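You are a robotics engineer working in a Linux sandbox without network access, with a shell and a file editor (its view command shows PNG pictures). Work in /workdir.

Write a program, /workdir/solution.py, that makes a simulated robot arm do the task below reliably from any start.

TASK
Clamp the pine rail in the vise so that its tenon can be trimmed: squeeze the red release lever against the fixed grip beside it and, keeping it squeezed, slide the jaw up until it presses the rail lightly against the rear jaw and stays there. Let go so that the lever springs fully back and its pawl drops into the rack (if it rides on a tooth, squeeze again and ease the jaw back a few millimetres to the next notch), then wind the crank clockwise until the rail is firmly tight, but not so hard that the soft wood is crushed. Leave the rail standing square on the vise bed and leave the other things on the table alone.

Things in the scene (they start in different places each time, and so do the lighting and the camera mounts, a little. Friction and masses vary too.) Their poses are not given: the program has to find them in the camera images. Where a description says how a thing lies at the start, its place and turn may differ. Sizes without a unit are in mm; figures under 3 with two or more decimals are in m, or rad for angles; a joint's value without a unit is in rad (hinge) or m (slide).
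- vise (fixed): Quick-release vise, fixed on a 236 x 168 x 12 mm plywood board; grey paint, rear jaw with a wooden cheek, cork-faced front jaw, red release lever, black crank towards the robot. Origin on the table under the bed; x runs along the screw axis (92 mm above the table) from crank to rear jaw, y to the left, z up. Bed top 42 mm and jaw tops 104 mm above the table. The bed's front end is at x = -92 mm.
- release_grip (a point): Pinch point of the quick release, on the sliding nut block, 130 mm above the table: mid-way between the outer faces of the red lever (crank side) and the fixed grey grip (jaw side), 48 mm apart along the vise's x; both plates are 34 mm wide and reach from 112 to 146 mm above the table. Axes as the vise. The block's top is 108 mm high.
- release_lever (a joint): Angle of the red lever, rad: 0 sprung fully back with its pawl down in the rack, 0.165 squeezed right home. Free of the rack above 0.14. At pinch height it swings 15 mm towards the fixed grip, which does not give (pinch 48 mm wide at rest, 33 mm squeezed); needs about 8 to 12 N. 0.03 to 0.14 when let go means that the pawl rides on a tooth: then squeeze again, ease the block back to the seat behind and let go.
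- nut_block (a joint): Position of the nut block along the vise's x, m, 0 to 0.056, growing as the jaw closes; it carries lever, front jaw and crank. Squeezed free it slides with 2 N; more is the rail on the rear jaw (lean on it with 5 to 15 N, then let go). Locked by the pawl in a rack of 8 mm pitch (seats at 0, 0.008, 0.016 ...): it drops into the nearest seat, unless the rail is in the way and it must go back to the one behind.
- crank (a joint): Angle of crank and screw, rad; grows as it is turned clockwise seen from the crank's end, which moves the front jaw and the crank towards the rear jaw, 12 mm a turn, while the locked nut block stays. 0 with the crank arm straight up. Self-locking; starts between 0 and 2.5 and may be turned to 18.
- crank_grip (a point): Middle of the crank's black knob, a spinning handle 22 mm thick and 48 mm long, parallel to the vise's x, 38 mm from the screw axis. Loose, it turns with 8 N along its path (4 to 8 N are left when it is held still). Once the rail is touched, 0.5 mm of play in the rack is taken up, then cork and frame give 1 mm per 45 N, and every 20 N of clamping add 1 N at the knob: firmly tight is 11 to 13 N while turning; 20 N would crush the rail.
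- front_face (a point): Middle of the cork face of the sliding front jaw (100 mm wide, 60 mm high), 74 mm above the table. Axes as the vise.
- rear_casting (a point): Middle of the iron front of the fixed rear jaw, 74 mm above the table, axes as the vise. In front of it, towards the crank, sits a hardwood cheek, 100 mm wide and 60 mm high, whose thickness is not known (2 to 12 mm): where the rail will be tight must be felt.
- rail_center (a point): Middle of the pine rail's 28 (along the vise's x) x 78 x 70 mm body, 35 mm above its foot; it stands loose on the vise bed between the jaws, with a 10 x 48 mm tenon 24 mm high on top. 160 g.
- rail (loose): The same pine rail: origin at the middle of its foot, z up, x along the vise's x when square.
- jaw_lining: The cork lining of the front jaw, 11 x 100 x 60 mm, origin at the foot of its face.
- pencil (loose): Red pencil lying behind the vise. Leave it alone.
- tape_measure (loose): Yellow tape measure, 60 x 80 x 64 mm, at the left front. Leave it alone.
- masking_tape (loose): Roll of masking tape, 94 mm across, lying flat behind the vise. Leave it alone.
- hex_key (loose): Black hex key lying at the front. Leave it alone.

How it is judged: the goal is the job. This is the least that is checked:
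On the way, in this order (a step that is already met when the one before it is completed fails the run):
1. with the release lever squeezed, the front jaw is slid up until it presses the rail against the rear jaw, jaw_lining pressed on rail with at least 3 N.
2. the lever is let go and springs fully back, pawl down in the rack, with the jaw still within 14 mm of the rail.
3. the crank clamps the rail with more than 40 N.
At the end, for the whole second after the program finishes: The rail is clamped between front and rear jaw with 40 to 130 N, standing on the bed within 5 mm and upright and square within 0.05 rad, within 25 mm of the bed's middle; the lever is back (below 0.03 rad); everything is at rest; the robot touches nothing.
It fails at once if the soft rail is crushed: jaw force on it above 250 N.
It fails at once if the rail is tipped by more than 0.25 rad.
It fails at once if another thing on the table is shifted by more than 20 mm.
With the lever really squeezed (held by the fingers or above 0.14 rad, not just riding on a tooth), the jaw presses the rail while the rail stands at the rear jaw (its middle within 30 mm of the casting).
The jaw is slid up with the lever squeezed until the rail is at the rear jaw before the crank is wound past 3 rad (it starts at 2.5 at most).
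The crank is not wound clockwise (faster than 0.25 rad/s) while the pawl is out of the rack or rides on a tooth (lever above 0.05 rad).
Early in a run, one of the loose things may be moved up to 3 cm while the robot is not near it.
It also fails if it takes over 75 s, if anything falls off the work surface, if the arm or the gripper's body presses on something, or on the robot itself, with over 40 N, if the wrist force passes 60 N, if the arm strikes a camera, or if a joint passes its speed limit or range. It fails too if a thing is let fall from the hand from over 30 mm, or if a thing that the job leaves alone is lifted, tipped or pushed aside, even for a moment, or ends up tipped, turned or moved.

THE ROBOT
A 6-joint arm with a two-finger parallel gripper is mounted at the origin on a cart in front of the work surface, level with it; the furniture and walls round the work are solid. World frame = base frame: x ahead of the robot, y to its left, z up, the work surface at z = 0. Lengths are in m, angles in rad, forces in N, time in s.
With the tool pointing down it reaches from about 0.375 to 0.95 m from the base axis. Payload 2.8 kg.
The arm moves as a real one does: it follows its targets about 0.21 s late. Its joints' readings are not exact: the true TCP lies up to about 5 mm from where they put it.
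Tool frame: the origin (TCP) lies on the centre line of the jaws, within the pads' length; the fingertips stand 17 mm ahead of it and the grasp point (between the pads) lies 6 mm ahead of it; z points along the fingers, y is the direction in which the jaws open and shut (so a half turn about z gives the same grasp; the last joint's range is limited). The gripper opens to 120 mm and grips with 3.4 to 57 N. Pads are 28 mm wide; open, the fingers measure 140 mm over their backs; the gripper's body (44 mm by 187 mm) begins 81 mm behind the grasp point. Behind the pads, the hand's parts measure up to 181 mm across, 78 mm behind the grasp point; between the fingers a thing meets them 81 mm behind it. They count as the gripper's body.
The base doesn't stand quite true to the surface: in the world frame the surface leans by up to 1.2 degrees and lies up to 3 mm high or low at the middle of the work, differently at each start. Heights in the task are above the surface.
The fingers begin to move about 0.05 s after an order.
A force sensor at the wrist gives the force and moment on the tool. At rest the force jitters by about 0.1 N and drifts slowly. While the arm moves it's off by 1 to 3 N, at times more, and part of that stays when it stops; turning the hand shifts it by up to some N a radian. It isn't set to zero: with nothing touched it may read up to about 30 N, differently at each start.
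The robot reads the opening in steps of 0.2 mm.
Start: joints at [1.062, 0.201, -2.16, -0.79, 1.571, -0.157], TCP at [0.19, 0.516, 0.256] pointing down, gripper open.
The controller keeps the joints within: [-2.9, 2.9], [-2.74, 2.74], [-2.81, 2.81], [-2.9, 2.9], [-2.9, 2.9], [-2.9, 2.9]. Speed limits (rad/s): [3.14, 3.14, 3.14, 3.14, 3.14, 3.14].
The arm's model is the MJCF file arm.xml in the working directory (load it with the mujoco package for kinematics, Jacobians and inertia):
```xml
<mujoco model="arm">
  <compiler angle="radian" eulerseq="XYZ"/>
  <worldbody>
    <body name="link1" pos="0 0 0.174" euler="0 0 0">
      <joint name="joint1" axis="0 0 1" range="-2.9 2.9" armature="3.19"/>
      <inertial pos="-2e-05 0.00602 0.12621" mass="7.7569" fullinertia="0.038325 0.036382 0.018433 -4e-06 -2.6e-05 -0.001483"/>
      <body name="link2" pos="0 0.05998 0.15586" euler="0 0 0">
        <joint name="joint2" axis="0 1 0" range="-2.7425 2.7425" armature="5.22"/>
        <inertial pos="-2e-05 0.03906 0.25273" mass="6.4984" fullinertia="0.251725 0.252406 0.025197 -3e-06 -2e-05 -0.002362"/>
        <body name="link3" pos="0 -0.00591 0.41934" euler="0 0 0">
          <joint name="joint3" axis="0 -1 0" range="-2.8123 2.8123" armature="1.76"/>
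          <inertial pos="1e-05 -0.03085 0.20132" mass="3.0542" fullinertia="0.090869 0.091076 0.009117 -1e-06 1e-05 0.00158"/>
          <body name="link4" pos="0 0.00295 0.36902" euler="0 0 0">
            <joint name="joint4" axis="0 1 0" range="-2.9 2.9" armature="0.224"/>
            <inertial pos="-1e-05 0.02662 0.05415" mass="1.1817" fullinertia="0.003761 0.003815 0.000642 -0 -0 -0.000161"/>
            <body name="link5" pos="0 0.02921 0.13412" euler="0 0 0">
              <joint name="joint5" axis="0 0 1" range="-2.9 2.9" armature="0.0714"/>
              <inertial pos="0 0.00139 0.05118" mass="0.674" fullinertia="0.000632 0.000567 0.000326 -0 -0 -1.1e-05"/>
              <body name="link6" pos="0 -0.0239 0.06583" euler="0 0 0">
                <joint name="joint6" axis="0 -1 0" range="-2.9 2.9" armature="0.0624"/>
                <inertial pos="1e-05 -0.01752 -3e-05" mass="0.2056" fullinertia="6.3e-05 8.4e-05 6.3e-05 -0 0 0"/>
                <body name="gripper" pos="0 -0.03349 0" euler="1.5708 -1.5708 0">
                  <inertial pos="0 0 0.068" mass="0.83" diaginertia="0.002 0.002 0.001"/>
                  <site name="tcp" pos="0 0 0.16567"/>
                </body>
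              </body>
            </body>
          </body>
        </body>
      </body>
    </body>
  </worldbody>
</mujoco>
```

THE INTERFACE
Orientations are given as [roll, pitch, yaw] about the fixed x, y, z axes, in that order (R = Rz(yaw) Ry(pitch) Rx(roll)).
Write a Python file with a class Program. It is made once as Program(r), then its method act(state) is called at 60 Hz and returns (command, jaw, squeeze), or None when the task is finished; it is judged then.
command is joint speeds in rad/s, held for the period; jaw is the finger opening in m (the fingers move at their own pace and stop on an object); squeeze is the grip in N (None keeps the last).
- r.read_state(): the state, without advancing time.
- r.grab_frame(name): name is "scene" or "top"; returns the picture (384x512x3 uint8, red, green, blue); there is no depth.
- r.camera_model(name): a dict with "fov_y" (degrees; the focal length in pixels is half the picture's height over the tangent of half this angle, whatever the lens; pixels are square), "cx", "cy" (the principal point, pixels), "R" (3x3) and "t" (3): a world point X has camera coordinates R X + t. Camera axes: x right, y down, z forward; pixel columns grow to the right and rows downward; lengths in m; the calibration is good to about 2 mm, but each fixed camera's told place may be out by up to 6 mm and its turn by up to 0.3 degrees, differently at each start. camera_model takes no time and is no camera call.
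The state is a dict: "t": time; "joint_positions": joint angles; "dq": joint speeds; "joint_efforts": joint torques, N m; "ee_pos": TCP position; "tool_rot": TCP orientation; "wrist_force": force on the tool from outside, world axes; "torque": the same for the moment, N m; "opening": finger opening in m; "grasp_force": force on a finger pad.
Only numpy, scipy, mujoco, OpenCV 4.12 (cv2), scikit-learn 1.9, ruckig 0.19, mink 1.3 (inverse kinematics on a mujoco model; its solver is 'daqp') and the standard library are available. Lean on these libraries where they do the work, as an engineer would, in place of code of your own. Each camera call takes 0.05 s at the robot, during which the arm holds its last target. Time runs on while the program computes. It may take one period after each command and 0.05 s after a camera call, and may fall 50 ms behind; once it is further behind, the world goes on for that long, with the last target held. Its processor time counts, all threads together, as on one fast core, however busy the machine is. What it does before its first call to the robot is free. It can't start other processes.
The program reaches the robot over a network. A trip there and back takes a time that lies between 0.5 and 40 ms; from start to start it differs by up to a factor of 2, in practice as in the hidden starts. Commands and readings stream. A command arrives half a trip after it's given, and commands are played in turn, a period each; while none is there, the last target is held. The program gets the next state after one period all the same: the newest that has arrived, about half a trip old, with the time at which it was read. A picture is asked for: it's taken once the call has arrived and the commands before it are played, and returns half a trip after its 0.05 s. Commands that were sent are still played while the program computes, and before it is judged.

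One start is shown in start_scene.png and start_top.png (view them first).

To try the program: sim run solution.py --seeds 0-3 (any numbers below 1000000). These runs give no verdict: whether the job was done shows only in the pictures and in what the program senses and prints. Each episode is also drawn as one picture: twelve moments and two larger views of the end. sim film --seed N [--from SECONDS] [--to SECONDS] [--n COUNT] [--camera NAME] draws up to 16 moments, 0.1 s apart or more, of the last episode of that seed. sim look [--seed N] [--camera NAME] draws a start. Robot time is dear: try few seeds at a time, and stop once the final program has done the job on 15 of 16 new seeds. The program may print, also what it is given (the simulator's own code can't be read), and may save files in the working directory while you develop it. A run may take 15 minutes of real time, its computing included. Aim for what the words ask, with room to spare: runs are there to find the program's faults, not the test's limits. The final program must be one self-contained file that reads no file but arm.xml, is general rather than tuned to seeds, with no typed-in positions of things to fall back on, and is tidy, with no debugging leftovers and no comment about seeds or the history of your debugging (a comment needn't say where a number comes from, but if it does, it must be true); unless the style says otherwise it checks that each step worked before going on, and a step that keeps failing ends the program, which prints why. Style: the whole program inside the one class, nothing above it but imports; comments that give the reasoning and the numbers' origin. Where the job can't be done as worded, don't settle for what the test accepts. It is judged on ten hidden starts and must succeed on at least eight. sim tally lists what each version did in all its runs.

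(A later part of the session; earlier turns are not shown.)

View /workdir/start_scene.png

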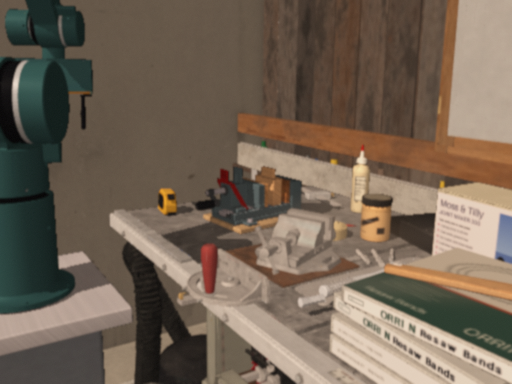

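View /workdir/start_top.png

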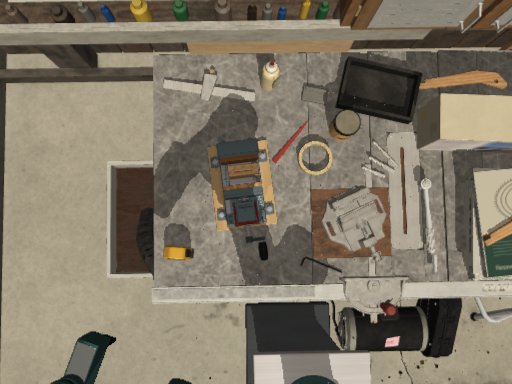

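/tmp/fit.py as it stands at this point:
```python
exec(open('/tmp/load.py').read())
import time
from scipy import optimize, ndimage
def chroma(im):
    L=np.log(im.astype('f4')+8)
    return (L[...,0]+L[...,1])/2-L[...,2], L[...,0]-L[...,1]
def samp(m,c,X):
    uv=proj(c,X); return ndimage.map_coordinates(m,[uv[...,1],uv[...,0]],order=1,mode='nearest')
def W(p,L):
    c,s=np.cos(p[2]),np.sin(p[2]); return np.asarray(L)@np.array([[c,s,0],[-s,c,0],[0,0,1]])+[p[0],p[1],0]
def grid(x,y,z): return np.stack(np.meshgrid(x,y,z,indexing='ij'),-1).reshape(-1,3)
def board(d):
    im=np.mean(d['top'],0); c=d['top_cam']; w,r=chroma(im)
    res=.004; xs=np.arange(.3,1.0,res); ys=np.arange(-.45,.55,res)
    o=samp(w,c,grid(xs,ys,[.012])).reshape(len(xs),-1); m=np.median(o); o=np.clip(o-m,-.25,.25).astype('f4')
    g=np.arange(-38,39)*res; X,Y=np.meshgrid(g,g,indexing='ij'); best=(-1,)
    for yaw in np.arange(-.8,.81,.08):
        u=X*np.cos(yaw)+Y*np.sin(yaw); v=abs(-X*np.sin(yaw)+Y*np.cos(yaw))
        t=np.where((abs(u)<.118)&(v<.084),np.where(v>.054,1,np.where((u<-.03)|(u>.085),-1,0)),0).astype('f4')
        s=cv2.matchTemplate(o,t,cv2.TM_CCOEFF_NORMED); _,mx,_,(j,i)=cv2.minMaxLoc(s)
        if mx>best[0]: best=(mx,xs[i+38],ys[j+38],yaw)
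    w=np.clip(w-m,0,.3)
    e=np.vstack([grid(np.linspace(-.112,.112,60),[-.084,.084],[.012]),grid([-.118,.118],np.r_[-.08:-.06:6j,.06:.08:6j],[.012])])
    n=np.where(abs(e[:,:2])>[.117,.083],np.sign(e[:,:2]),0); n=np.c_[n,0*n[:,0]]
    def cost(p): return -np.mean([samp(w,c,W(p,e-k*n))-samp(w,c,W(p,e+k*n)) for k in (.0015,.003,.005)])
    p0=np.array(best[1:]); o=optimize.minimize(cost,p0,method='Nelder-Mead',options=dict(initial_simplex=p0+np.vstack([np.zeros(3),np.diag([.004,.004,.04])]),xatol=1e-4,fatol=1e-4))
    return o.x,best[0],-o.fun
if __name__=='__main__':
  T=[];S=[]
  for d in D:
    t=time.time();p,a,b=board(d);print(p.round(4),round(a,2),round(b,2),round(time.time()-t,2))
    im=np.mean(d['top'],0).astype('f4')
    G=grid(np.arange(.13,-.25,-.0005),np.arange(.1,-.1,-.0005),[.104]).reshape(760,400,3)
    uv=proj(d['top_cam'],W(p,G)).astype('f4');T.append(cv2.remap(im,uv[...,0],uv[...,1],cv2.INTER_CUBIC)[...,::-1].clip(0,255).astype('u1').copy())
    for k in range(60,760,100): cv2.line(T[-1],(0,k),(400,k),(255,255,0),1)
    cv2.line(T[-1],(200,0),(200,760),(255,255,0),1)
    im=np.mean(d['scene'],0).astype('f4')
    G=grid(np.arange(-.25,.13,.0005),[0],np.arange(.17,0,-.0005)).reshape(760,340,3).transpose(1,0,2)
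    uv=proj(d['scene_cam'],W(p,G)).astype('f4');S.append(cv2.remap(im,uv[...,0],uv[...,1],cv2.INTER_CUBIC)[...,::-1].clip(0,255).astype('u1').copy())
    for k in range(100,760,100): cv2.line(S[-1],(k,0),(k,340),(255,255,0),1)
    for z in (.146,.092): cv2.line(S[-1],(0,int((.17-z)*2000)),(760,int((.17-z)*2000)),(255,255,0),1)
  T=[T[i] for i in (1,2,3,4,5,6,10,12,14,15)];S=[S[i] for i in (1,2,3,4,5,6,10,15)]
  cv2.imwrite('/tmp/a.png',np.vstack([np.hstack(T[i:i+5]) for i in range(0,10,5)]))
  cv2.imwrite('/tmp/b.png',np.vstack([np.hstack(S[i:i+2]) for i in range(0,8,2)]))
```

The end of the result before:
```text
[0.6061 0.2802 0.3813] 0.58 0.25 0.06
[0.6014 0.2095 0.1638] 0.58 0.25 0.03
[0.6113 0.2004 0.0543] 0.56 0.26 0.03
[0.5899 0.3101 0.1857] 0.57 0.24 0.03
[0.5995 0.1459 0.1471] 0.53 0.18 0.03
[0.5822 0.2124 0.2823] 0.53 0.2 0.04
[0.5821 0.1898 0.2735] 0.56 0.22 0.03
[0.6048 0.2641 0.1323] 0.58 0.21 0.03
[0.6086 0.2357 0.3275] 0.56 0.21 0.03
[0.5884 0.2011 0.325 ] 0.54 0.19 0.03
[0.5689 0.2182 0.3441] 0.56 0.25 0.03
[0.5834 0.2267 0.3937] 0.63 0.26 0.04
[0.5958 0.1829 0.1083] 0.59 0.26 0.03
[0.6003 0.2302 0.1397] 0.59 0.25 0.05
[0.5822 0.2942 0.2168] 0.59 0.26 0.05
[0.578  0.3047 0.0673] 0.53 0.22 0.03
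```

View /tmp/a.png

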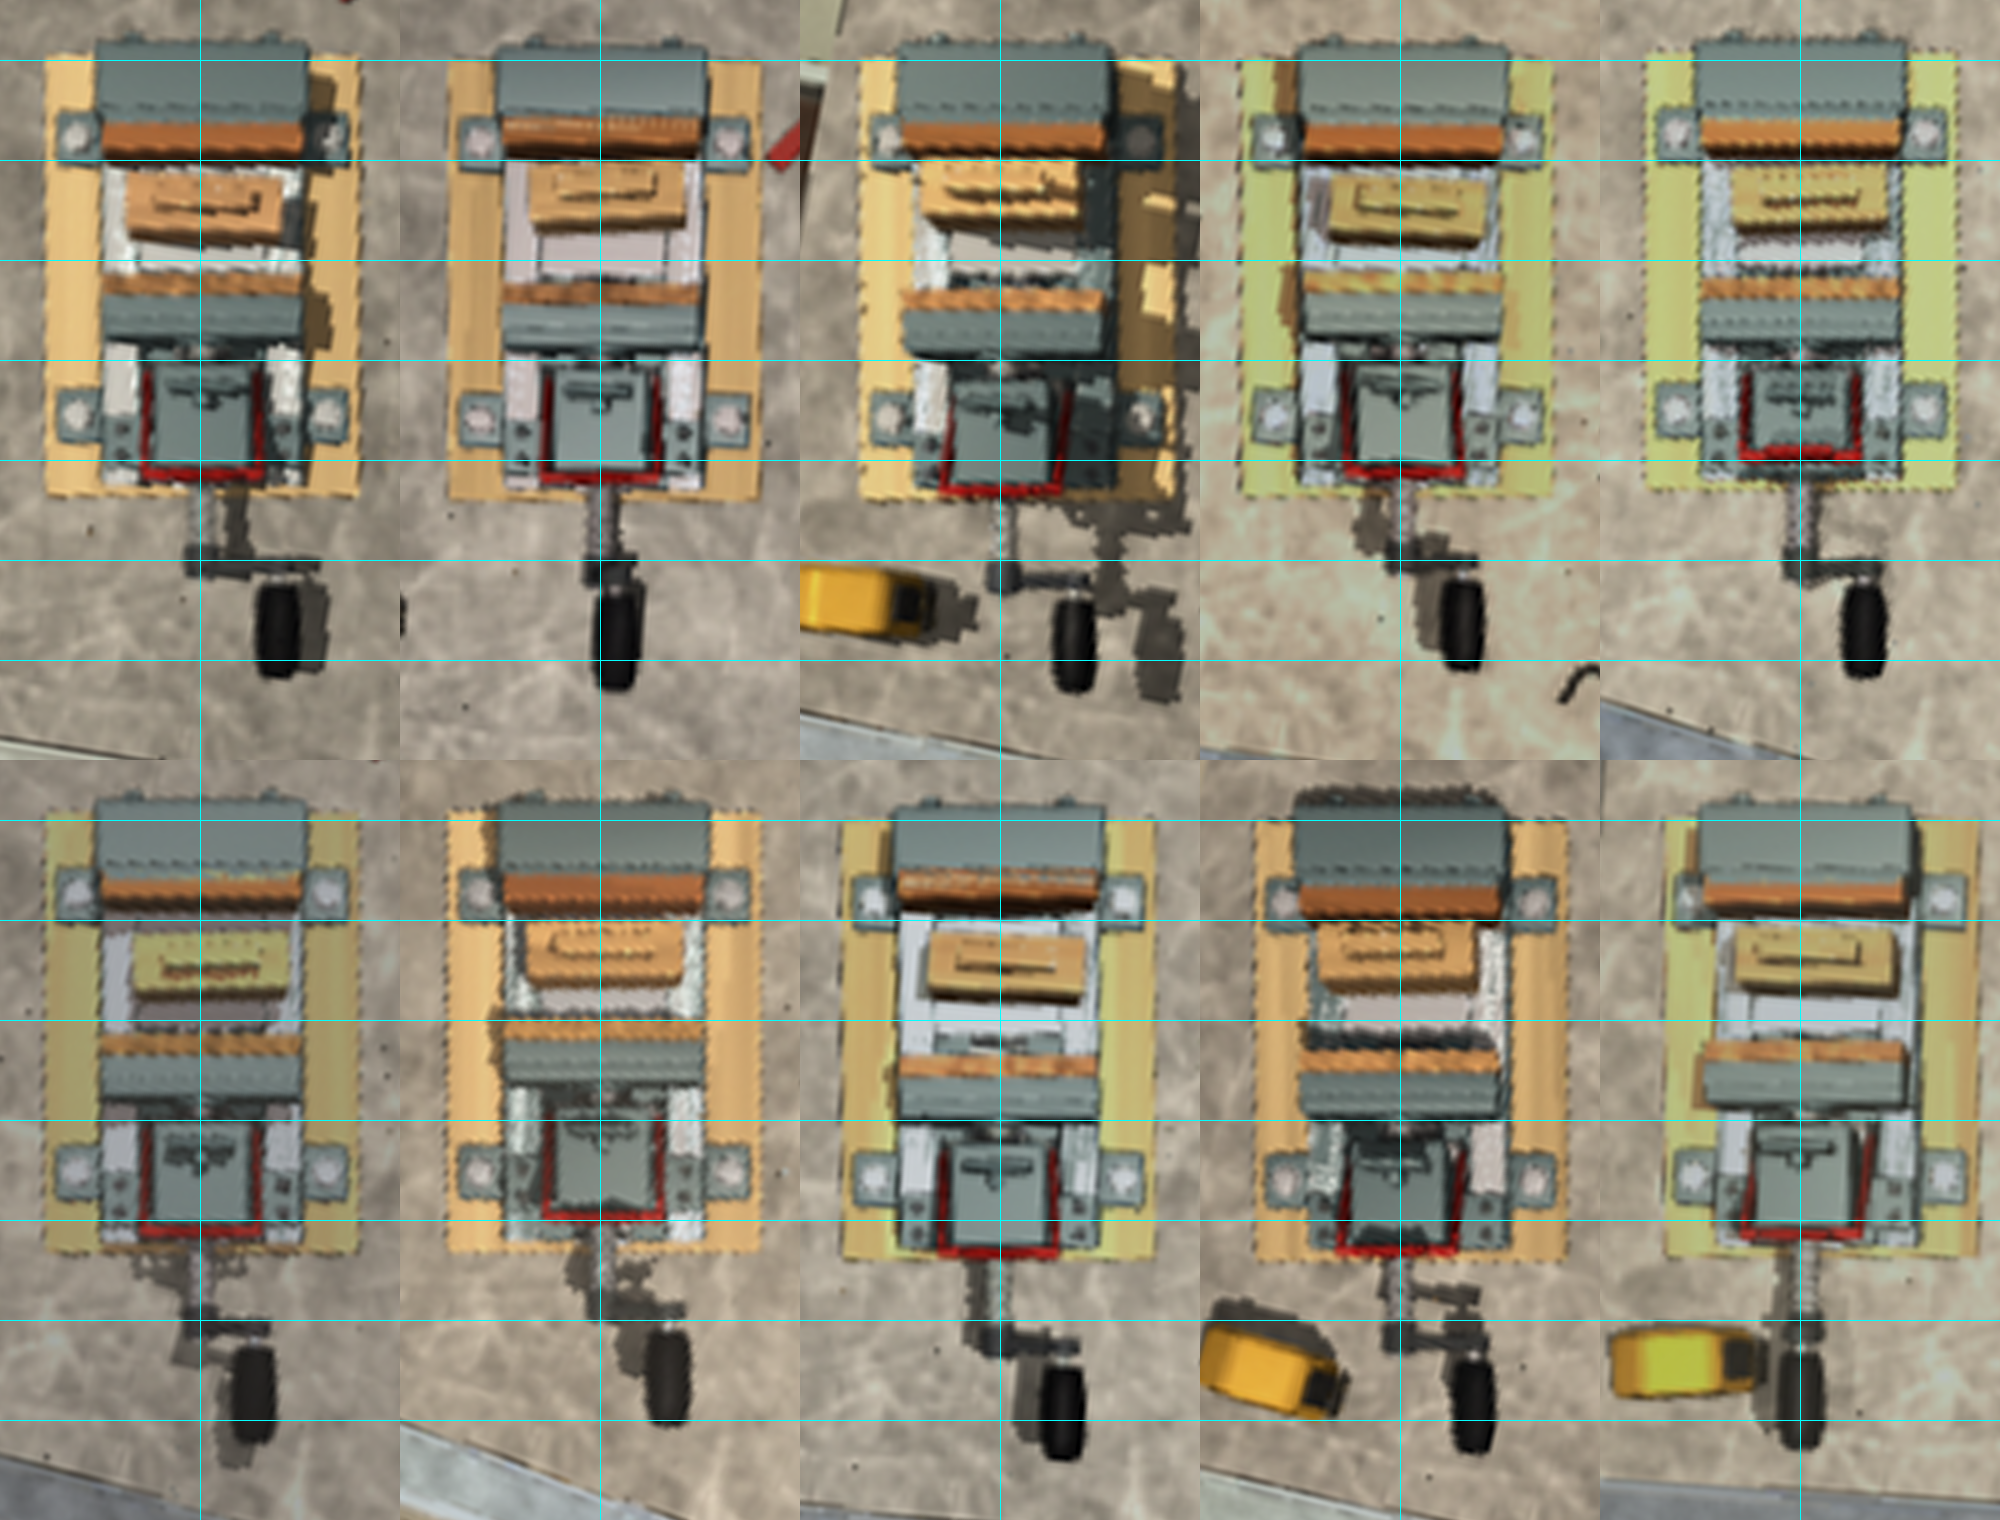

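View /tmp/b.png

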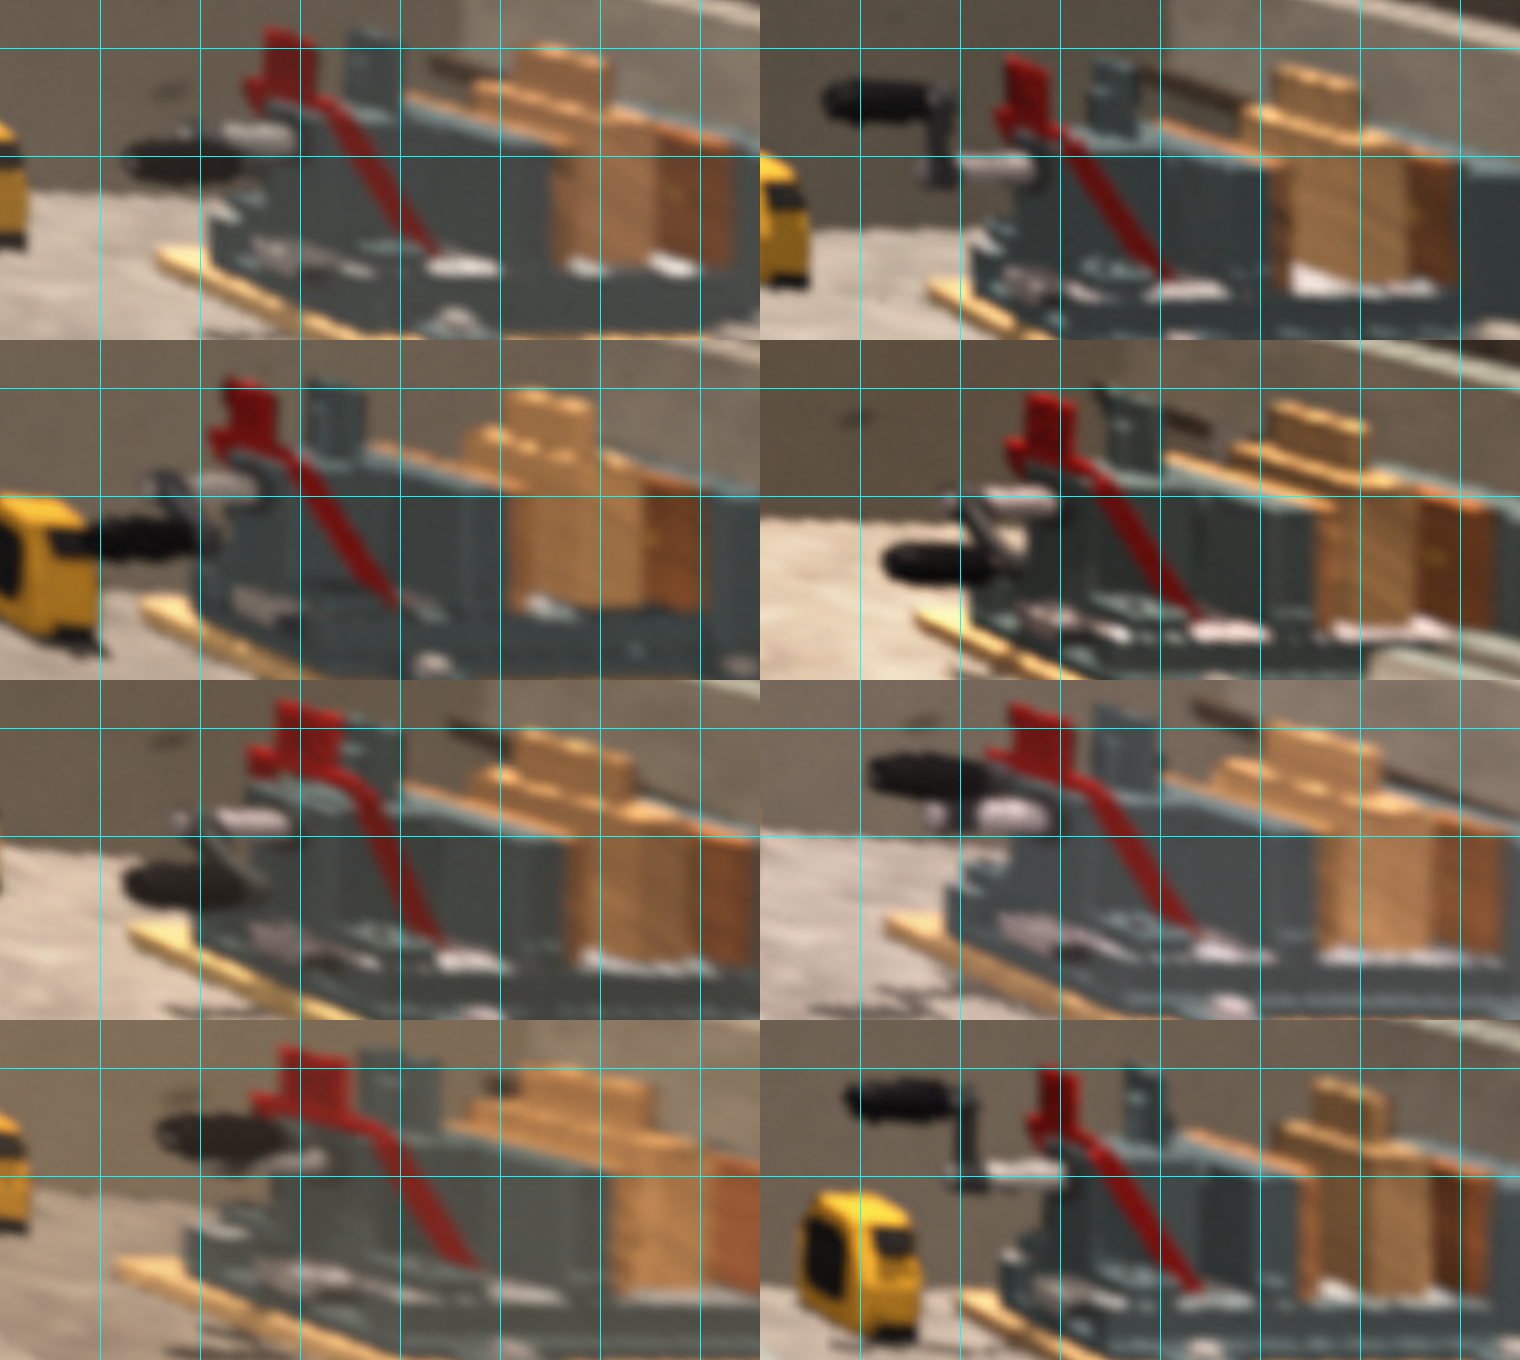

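```bash
cd /workdir; cat > /tmp/knob.py <<'E'
exec(open('/tmp/fit.py').read().split("if __name__")[0])
def parts(d,p):
    top=np.mean(d['top'],0); side=np.mean(d['scene'],0); ct,cs=d['top_cam'],d['scene_cam']
    rt=chroma(top)[1]; rs=chroma(side)[1]
    xs=np.arange(-.125,-.07,.0005)
    prof=samp(rt,ct,W(p,grid(xs,np.linspace(-.015,.015,9),[.125]))).reshape(len(xs),-1).mean(1)
    prof=ndimage.gaussian_filter1d(prof,3); xl=xs[prof.argmax()]
    # scene registration
    sh=grid(np.arange(-.025,.025,.001),[0],np.arange(-.025,.025,.001))
    ins=grid([xl],np.linspace(-.014,.014,5),np.linspace(.118,.143,6))
    out=np.vstack([grid([xl],np.linspace(-.014,.014,5),[.149,.152]),grid([xl-.005],[.02],np.linspace(.125,.143,5)),grid([xl+.005],[-.02],np.linspace(.125,.143,5))])
    rs=np.clip(rs-np.median(rs),0,.8)
    sc=samp(rs,cs,W(p,sh[:,None]+ins)).mean(1)-samp(rs,cs,W(p,sh[:,None]+out)).mean(1)
    s=sh[sc.argmax()]
    A,X=np.meshgrid(np.arange(-.2,2.8,.03),xl+np.arange(-.1,-.065,.001),indexing='ij')
    K=np.stack([X,-.038*np.sin(A),.092+.038*np.cos(A)],-1).reshape(-1,1,3)
    tot=0
    for im,c,off,ax in((top,ct,0,1),(side,cs,s,2)):
        L=np.log(im.max(2)+15)
        e=np.eye(3)[ax]
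        ins=np.array([[x,0,0]+r*e for x in np.linspace(-.02,.02,5) for r in(-.007,0,.007)])
        out=np.array([[x,0,0]+r*e for x in np.linspace(-.02,.01,4) for r in(-.014,.014)]+[[-.028,0,0]+r*e for r in (-.005,0,.005)])
        tot=tot+samp(L,c,W(p,K+off+out)).mean(1)-samp(L,c,W(p,K+off+ins)).mean(1)
    i=tot.argmax()
    return xl,prof.max(),s,sc.max(),A.flat[i],X.flat[i],tot[i]
T=[]
for n,d in enumerate(D):
    p=board(d)[0]; t=time.time(); xl,r,s,sc,a,x,q=parts(d,p)
    print(n,'lever %.1f (%.2f) shift'%(xl*1e3,r),s.round(3),'%.2f a %.2f knob0 %.1f rel %.1f q %.2f t %.2f'%(sc,a,(x-a*.012/2/np.pi)*1e3,(x-a*.012/2/np.pi-xl)*1e3,q,time.time()-t))
    row=[]
    for cam,off in(('top',0),('scene',s)):
        K=np.array([x,-.038*np.sin(a),.092+.038*np.cos(a)])+off
        c=proj(d[cam+'_cam'],W(p,K)); o=(c-25).astype(int)
        im=cv2.resize(d[cam][0][o[1]:o[1]+50,o[0]:o[0]+50,::-1],None,fx=5,fy=5,interpolation=cv2.INTER_CUBIC)
        for P in (K+[.024,0,0],K-[.024,0,0],np.array([x+.033,0,.092])+off,np.array([xl,0,.146])+off):
            cv2.circle(im,tuple(((proj(d[cam+'_cam'],W(p,P))-o+.5)*5).astype(int)),2,(0,255,0),-1)
        row.append(im)
    T.append(np.hstack(row))
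cv2.imwrite('/tmp/a.png',np.vstack([np.hstack(T[i:i+4]) for i in range(0,16,4)]))
E
python /tmp/knob.py
```

View /tmp/a.png

```text
0 lever -105.0 (1.29) shift [0.016 0.    0.   ] 0.75 a 0.76 knob0 -188.5 rel -83.5 q 2.20 t 0.04
1 lever -107.5 (1.26) shift [0.002 0.    0.009] 0.73 a 1.66 knob0 -190.7 rel -83.2 q 1.91 t 0.04
2 lever -109.5 (1.22) shift [-0.007  0.    -0.005] 0.75 a 0.25 knob0 -192.0 rel -82.5 q 2.18 t 0.04
3 lever -116.0 (1.29) shift [-0.009  0.     0.004] 0.72 a 2.02 knob0 -197.9 rel -81.9 q 2.37 t 0.04
4 lever -107.0 (1.35) shift [ 0.003  0.    -0.003] 0.75 a 2.14 knob0 -190.1 rel -83.1 q 2.86 t 0.04
5 lever -97.0 (1.36) shift [0.001 0.    0.012] 0.75 a 2.17 knob0 -194.1 rel -97.1 q 2.12 t 0.04
6 lever -105.5 (0.89) shift [-0.004  0.     0.01 ] 0.75 a 0.76 knob0 -189.0 rel -83.5 q 1.83 t 0.04
7 lever -109.5 (1.31) shift [0.    0.    0.002] 0.72 a 1.30 knob0 -192.0 rel -82.5 q 2.05 t 0.05
8 lever -105.0 (1.28) shift [-0.012  0.     0.008] 0.75 a 0.79 knob0 -186.5 rel -81.5 q 2.26 t 0.04
9 lever -114.0 (1.35) shift [0.004 0.    0.001] 0.75 a 1.96 knob0 -196.7 rel -82.7 q 2.15 t 0.04
10 lever -98.5 (0.91) shift [0.007 0.    0.009] 0.72 a 1.06 knob0 -181.5 rel -83.0 q 1.55 t 0.05
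11 lever -114.5 (1.24) shift [ 0.002  0.    -0.007] 0.75 a 0.64 knob0 -195.7 rel -81.2 q 2.11 t 0.04
12 lever -117.0 (1.25) shift [ 0.002  0.    -0.004] 0.63 a 1.00 knob0 -198.9 rel -81.9 q 2.25 t 0.04
13 lever -114.5 (0.87) shift [-0.005  0.     0.004] 0.74 a 1.96 knob0 -198.2 rel -83.7 q 2.06 t 0.04
14 lever -116.0 (1.25) shift [-0.003  0.     0.003] 0.74 a 1.87 knob0 -198.6 rel -82.6 q 2.16 t 0.04
15 lever -107.5 (0.87) shift [0.008 0.    0.   ] 0.74 a 0.10 knob0 -190.7 rel -83.2 q 1.82 t 0.04
```

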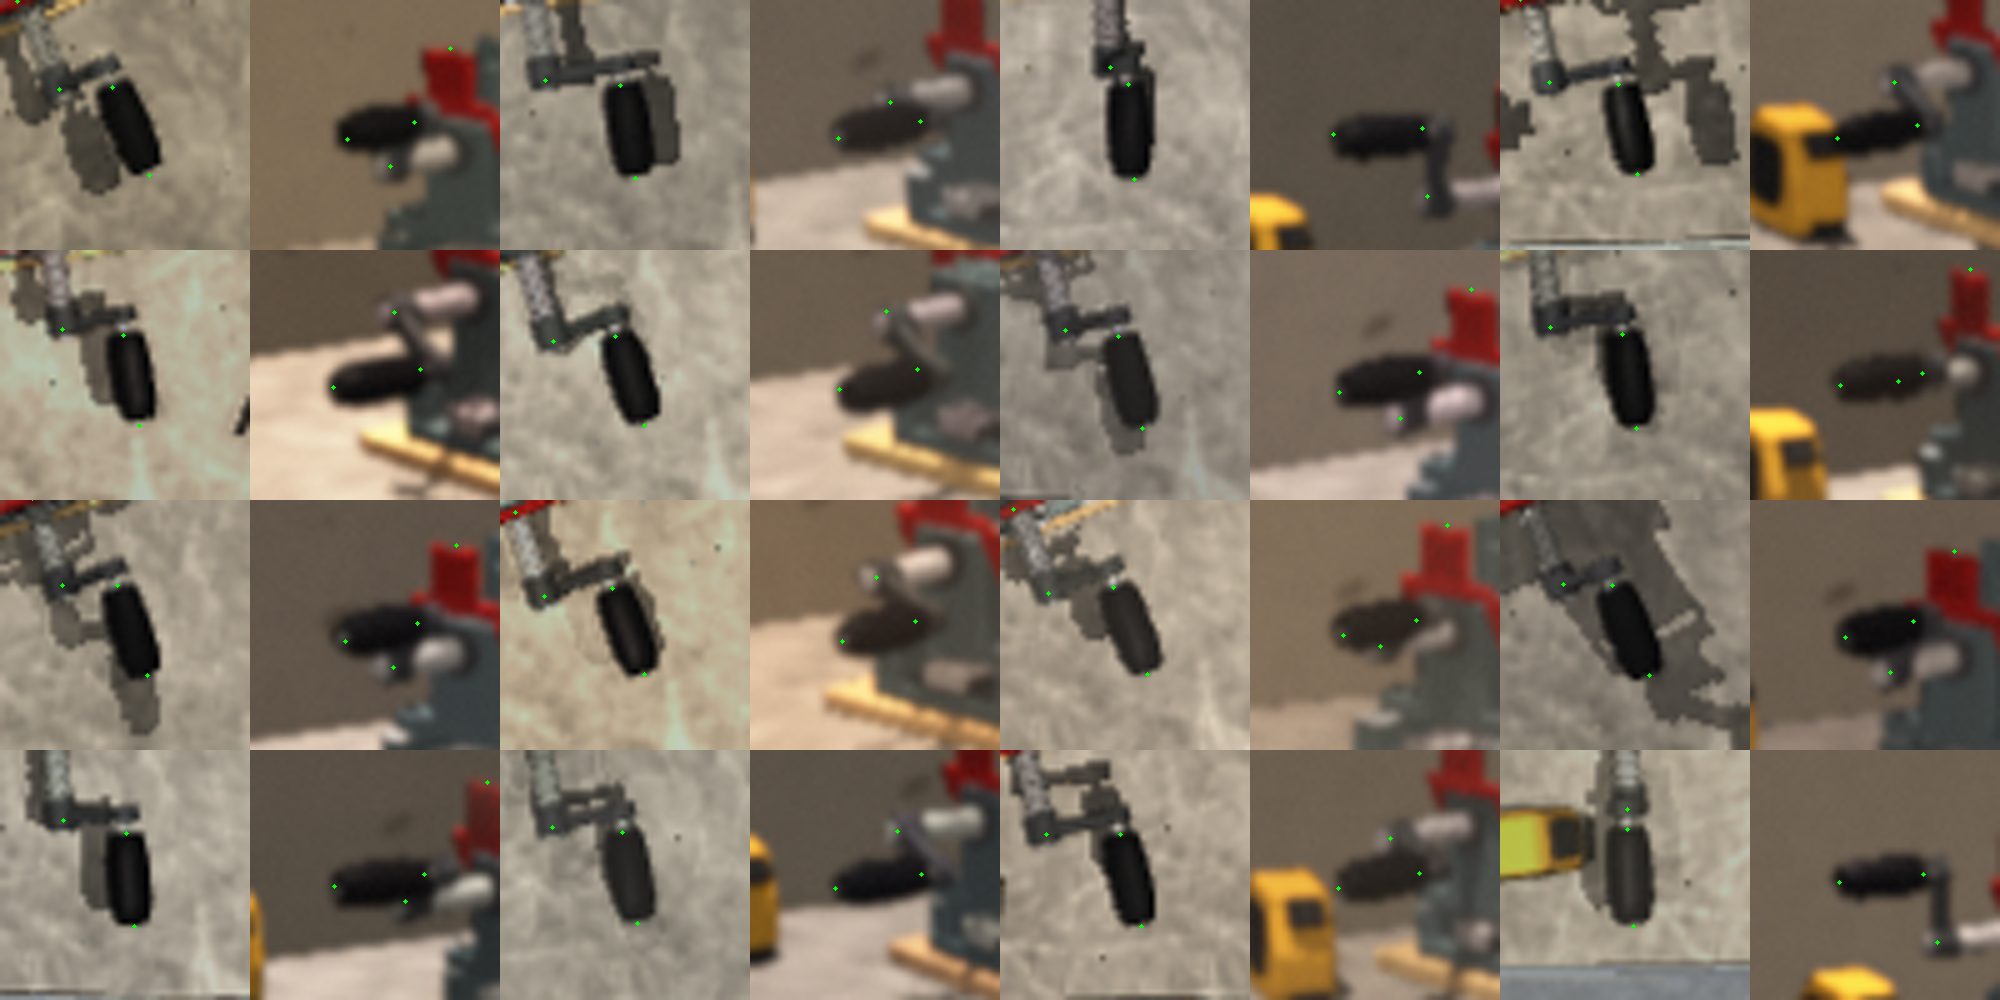

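```bash
cd /workdir; cat > base.py <<'E'
import cv2
import mink
import mujoco
import numpy as np
import ruckig
from scipy import ndimage, optimize
from scipy.spatial.transform import Rotation, Slerp


class Program:
    DT = 1 / 60
    X, Y, Z = np.eye(3)
    AXIS_Z = 0.092
    CRANK_R = 0.038
    LEAD = 0.012 / (2 * np.pi)
    KNOB_TO_PINCH = 0.1037
    class Failed(Exception):
        pass

    def __init__(self, r):
        self.r = r
        model = mujoco.MjModel.from_xml_path("arm.xml")
        self.arm = mink.Configuration(model)
        self.tcp_task = mink.FrameTask("tcp", "site", position_cost=1.0, orientation_cost=0.3)
        self.limits = [mink.ConfigurationLimit(model),
                       mink.VelocityLimit(model, {f"joint{i}": 2.0 for i in range(1, 7)})]
        self.jaw, self.squeeze = 0.12, 10.0
        self.tare = np.zeros(3)
        self.state = r.read_state()
        self.arm.update(self.state["joint_positions"])
        self.script = self.job()

    def act(self, state):
        self.state = state
        try:
            return next(self.script), self.jaw, self.squeeze
        except StopIteration:
            return None

    @staticmethod
    def grid(xs, ys, zs):
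        return np.stack(np.meshgrid(xs, ys, zs, indexing="ij"), -1).reshape(-1, 3)

    @staticmethod
    def placed(pose, points):
        return points @ Rotation.from_euler("z", pose[2]).as_matrix().T + [pose[0], pose[1], 0]

    def sample(self, image, camera, points):
        cam = self.r.camera_model(camera)
        focal = image.shape[0] / 2 / np.tan(np.radians(cam["fov_y"]) / 2)
        p = points @ np.transpose(cam["R"]) + cam["t"]
        rows = cam["cy"] + focal * p[..., 1] / p[..., 2]
        cols = cam["cx"] + focal * p[..., 0] / p[..., 2]
        return ndimage.map_coordinates(image, [rows, cols], order=1, mode="nearest")

    def picture(self, camera):
        rgb = self.r.grab_frame(camera).astype(np.float32)
        red, green, blue = np.moveaxis(np.log(rgb + 8), 2, 0)
        warm, reddish = (red + green) / 2 - blue, red - green
        return {"warm": warm - np.median(warm), "red": reddish - np.median(reddish),
                "light": np.log(rgb.max(2) + 15)}

    def find_board(self, top):
        cell, half = 0.004, 38
        xs, ys = np.arange(0.3, 1.0, cell), np.arange(-0.5, 0.6, cell)
        plan = self.sample(top["warm"], "top", self.grid(xs, ys, [0.012])).reshape(len(xs), -1)
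        plan = np.clip(plan, -0.25, 0.25)
        x, y = np.mgrid[-half:half + 1, -half:half + 1] * cell
        matches = []
        for yaw in np.arange(-0.8, 0.81, 0.08):
            u, v = x * np.cos(yaw) + y * np.sin(yaw), abs(y * np.cos(yaw) - x * np.sin(yaw))
            template = np.select([(abs(u) > 0.118) | (v > 0.084), v > 0.054, (u < -0.03) | (u > 0.085)], [0, 1, -1])
            scores = cv2.matchTemplate(plan, template.astype(np.float32), cv2.TM_CCOEFF_NORMED)
            _, score, _, (j, i) = cv2.minMaxLoc(scores)
            matches.append((score, xs[i + half], ys[j + half], yaw))
        score, *guess = max(matches)
        wood = np.clip(top["warm"], 0, 0.3)
        edge = np.vstack([self.grid(np.linspace(-0.112, 0.112, 60), [-0.084, 0.084], [0.012]),
                          self.grid([-0.118, 0.118], np.r_[-0.08:-0.06:6j, 0.06:0.08:6j], [0.012])])
        normal = np.where(abs(edge) > [0.117, 0.083, 1], np.sign(edge), 0)
        across = np.array([0.0015, 0.003, 0.005])[:, None, None] * normal
        def cost(pose):
            outside, inside = self.sample(wood, "top", self.placed(pose, np.array([edge + across, edge - across])))
            return np.mean(outside - inside)
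        simplex = guess + np.vstack([np.zeros(3), np.diag([cell, cell, 0.04])])
        return optimize.minimize(cost, guess, method="Nelder-Mead",
                                 options={"initial_simplex": simplex, "xatol": 1e-4}).x

    def knob_at(self, pinch_x, angle):
        return np.stack([pinch_x - self.KNOB_TO_PINCH + self.LEAD * angle, -self.CRANK_R * np.sin(angle),
                         self.AXIS_Z + self.CRANK_R * np.cos(angle)], -1)

    def find_crank(self, pose, top, side):
        def mean(image, camera, centres, pattern):
            return self.sample(image, camera, self.placed(pose, centres[:, None] + pattern)).mean(1)
        places = self.grid(np.arange(-0.125, -0.05, 0.0005), [0], [0])
        redness = mean(top["red"], "top", places, self.grid([-0.002, 0, 0.002], np.linspace(-0.015, 0.015, 9), [0.125]))
        lever = places[redness.argmax()]
        shifts = self.grid(np.arange(-0.03, 0.03, 0.001), [0], np.arange(-0.025, 0.025, 0.001))
        width, height = np.linspace(-0.014, 0.014, 5), np.linspace(0.125, 0.143, 5)
        plate = self.grid([0], width, np.linspace(0.118, 0.143, 6))
        around = np.vstack([self.grid([0], width, [0.149, 0.152]), self.grid([-0.005], [0.02], height), self.grid([0.005], [-0.02], height)])
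        red = np.clip(side["red"], 0, 0.8)
        shift = shifts[np.argmax(mean(red, "scene", lever + shifts, plate) - mean(red, "scene", lever + shifts, around))]
        pinch, angle, _ = self.grid(lever[0] + np.arange(0, 0.03, 0.001), np.arange(-0.15, 2.7, 0.03), [0]).T
        knobs, contrast = self.knob_at(pinch, angle), 0
        for view, camera, offset, order in ((top, "top", 0, [0, 1, 2]), (side, "scene", shift, [0, 2, 1])):
            inside = self.grid(np.linspace(-0.02, 0.02, 5), [-0.007, 0, 0.007], [0])[:, order]
            around = np.vstack([self.grid(np.linspace(-0.02, 0.01, 4), [-0.014, 0.014], [0]), self.grid([-0.028], [-0.005, 0, 0.005], [0])])[:, order]
            contrast += mean(view["light"], camera, knobs + offset, around) - mean(view["light"], camera, knobs + offset, inside)
        best = contrast.argmax()
        return pinch[best], angle[best]

    def look(self):
        top, side = self.picture("top"), self.picture("scene")
        pose = self.find_board(top)
        self.pinch_x, self.angle = self.find_crank(pose, top, side)
        self.origin, self.axes = np.array([pose[0], pose[1], 0]), Rotation.from_euler("z", pose[2])
        tcp = self.arm.get_transform_frame_to_world("tcp", "site")
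        self.goal = self.axes.inv().apply(tcp.translation() - self.origin)
        self.attitude = self.axes.inv() * Rotation.from_matrix(tcp.rotation().as_matrix())
        print(pose, self.pinch_x, self.angle)

    def position(self):
        return self.axes.inv().apply(self.state["ee_pos"] - self.origin)

    def force(self):
        return self.axes.inv().apply(self.state["wrist_force"]) - self.tare

    def step(self):
        rotation = mink.SO3.from_matrix((self.axes * self.attitude).as_matrix())
        self.tcp_task.set_target(mink.SE3.from_rotation_and_translation(rotation, self.origin + self.axes.apply(self.goal)))
        speeds = mink.solve_ik(self.arm, [self.tcp_task], self.DT, "daqp", damping=1e-8, limits=self.limits)
        self.arm.integrate_inplace(speeds, self.DT)
        yield speeds

    def wait(self, seconds):
        for _ in range(round(seconds / self.DT)):
            yield from self.step()

    def zero(self, seconds=0.15):
        fs = []
        for _ in range(round(seconds / self.DT)):
            yield from self.step()
            fs.append(self.force())
        self.tare = self.tare + np.mean(fs, 0)

    def move(self, goal, attitude=None, speed=0.3):
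        start, goal = self.goal, np.array(goal, float)
        attitude = self.attitude if attitude is None else attitude
        turn = Slerp([0, 1], Rotation.concatenate([self.attitude, attitude]))
        length = max(np.linalg.norm(goal - start), 0.18 * (attitude * self.attitude.inv()).magnitude(), 1e-5)
        request, path = ruckig.InputParameter(1), ruckig.Trajectory(1)
        request.current_position, request.target_position = [0.0], [length]
        request.max_velocity, request.max_acceleration, request.max_jerk = [speed], [0.8], [6.0]
        ruckig.Ruckig(1).calculate(request, path)
        for t in np.arange(self.DT, path.duration + self.DT, self.DT):
            share = np.clip(path.at_time(min(t, path.duration))[0][0] / length, 0, 1)
            self.goal, self.attitude = start + share * (goal - start), turn(share)
            yield from self.step()
E
cat > logmix.py <<'E'

import pickle as _pk, time as _tm
_Base = Program
class Program(_Base):
    def __init__(s, r):
        s.log=[]; s.tag=''
        super().__init__(r)
    def act(s, st):
        t0=_tm.process_time()
        out=super().act(st)
        if hasattr(s,'goal'):
            g=s.script; names=[]
            while g is not None and hasattr(g,'gi_code'):
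                names.append(g.gi_code.co_name); g=g.gi_yieldfrom
            s.log.append(dict(st,pos=s.position(),f=s.force(),tare=s.tare.copy(),goal=np.array(s.goal),jaw=s.jaw,sq=s.squeeze,qc=s.arm.q.copy(),tag='/'.join(names),cpu=_tm.process_time()-t0,angle=s.angle,origin=s.origin.copy(),yaw=s.axes.as_rotvec()[2],dbg=getattr(s,'dbg',0)))
        if len(s.log)==1: s.fn='data/log_%d.pkl'%_tm.time_ns()
        if out is None or (len(s.log)%600==0 and False): _pk.dump(s.log,open(s.fn,'wb'))
        return out
E
cat > exp1.py <<'E'

    def job(self):
        self.look()
        across=Rotation.from_euler('xyz',[np.pi,0,0]); along=Rotation.from_euler('xyz',[np.pi,0,np.pi/2])
        self.jaw=0.0
        gx=self.pinch_x+0.021
        yield from self.move([gx,0,0.22],across)
        yield from self.move([gx,0,0.146+0.017+0.012])
        yield from self.wait(0.8)
        yield from self.zero()
        while self.force()[2]<5 and self.goal[2]>0.146:
            self.goal=self.goal-self.Z*0.006*self.DT
            yield from self.step()
        z=self.position()[2]; print('touch',z-0.163)
        yield from self.wait(0.8)
        yield from self.move([gx,0,z+0.006])
        self.origin[2]+=z-0.163; self.goal[2]-=z-0.163
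        self.jaw=0.07
        yield from self.wait(0.8)
        yield from self.move([gx,0,0.146])
        yield from self.wait(0.5)
        yield from self.zero()
        self.jaw,self.squeeze=0.02,5
        yield from self.wait(1.2)
        print('ypinch',self.state['opening'],self.force())
        dy=np.sign(self.force()[1])*(self.state['opening']-0.034)/2
        yield from self.move(self.goal+self.Y*dy,speed=.02)
        yield from self.wait(0.8)
        print('ypinch',self.state['opening'],self.force())
        y=self.goal[1]
        self.jaw=0.076
        yield from self.wait(0.5)
        yield from self.move([gx,y,0.18])
        yield from self.move([self.pinch_x,y,0.18],along)
        yield from self.move([self.pinch_x,y,0.138],speed=.05)
        yield from self.wait(0.5)
        yield from self.zero()
        self.jaw,self.squeeze=0.02,3.4
        yield from self.wait(1.2)
        print('xpinch',self.state['opening'],self.force())
        dx=np.sign(self.force()[0])*(self.state['opening']-0.048)/2
        yield from self.move(self.goal+self.X*dx,speed=.02)
        yield from self.wait(0.8)
        print('xpinch',self.state['opening'],self.force())
        x0=self.goal[0]
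        self.squeeze=25
        for w in np.linspace(0.048,0.033,90):
            self.jaw=w if w>0.0331 else 0.02
            self.goal[0]=x0+(0.048-w)/2
            yield from self.step()
        yield from self.wait(0.8)
        print('squeezed',self.state['opening'],self.force())
        while self.force()[0]>-10 and self.goal[0]<x0+0.07:
            self.goal=self.goal+self.X*0.008*self.DT
            yield from self.step()
        yield from self.wait(1)
        print('pressed',self.state['opening'],self.force(),self.position()[0]-x0)
        x1=self.goal[0]
        for w in np.linspace(0.033,0.056,120):
            self.jaw=w
            self.goal[0]=x1-(min(w,0.048)-0.033)/2
            yield from self.step()
        yield from self.wait(0.5)
        self.jaw,self.squeeze=0.02,3.4
        yield from self.wait(1.2)
        print('xpinch',self.state['opening'],self.force())
        self.jaw=0.07
        yield from self.wait(0.5)
        yield from self.move(self.goal+self.Z*0.06)
E
cat base.py exp1.py logmix.py > dev.py; sim run dev.py --seeds 1
cat > /tmp/plot.py <<'E'
import pickle,glob,sys,numpy as np,cv2
def load(k=-1):
    L=pickle.load(open(sorted(glob.glob('/workdir/data/log_*'))[k],'rb'))
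    return {n:np.array([l[n] for l in L]) for n in L[0] if n!='dbg'}
def panel(t,ys,name,W=1800,H=260,lim=None):
    im=np.full((H,W,3),255,'u1'); ys=np.array(ys,float)
    lo,hi=lim or (np.nanmin(ys),np.nanmax(ys)+1e-9)
    X=lambda v:(50+(v-t.min())/(t.max()-t.min())*(W-60)); Y=lambda v:H-15-(v-lo)/(hi-lo)*(H-25)
    def ticks(a,b,n):
        s=10**np.floor(np.log10((b-a)/n)); s*=[m for m in(1,2,5,10) if (b-a)/(s*m)<=n][0]; return np.arange(np.ceil(a/s)*s,b,s)
    for v in ticks(lo,hi,12): cv2.line(im,(50,int(Y(v))),(W,int(Y(v))),(225,)*3); cv2.putText(im,'%g'%round(v,4),(2,int(Y(v))+4),0,.4,(0,0,0))
    for v in ticks(t.min(),t.max(),W//45): cv2.line(im,(int(X(v)),0),(int(X(v)),H-15),(225,)*3); cv2.putText(im,'%g'%round(v,3),(int(X(v))-8,H-2),0,.4,(0,0,0))
    for y,c in zip(ys,[(0,0,255),(0,160,0),(255,0,0),(0,0,0),(200,0,200),(0,160,200)]): cv2.polylines(im,[np.c_[X(t),np.clip(Y(y),-5,H+5)].astype('i4')],False,c,1,cv2.LINE_AA)
    cv2.putText(im,name,(60,14),0,.5,(0,0,0)); return im
if __name__=='__main__':
    d=load(int(sys.argv[1])); a,b=map(float,sys.argv[2:4]); m=(d['t']>a)&(d['t']<b); d={k:v[m] for k,v in d.items()}; t=d['t']
    cv2.imwrite('/tmp/p.png',np.vstack([panel(t,d['f'].T,'force xyz=rgb',H=350),panel(t,np.clip((d['goal']-d['pos']).T*1e3,-5,5),'goal-pos'),panel(t,(d['pos']-np.median(d['pos'],0)).T*1e3,'pos'),panel(t,[d['opening']*1e3,d['jaw']*1e3,d['grasp_force']],'opening jaw grasp')]))
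    print('cpu',np.sort(d['cpu'])[-4:],d['cpu'].mean())
E
python /tmp/plot.py -1 3 99; ls pics | tail -2
```

View /tmp/p.png

```text
seed 1: ran (33.46 s, 0.12 s of it while the program computed)
  peaks (forces smoothed over 0.04 s; joint_speed as a share of its limit): {'wrist_N': 36.19, 'joint_speed': 0.53}
  printed:
    [0.6061342  0.28021278 0.3813687 ] -0.08399999999999998 0.7499999999999999
    touch 0.0033649710206612726
    ypinch 0.040515 [ -0.34308854 -10.27064268  -0.93842902]
    ypinch 0.03404 [-1.55191597 -9.71011573  0.0444285 ]
    xpinch 0.04847 [-2.95142455  0.01365848  3.55280515]
    xpinch 0.04847 [-4.3618967   0.13004904  5.9317151 ]
    squeezed 0.03293 [-1.16562906  1.75974347  8.78475815]
    pressed 0.03256 [-22.22065262   7.87430974  26.6411168 ] 0.053562870771029
    xpinch 0.0555 [-6.49890193 -1.81369115  0.19375796]
seed 1 drawn, picture: /workdir/pics/film_17_1.png
1 run
cpu [0.00129084 0.00137373 0.00137903 0.00142189] 9.946128923253178e-05
look_8.png
look_9.png
```

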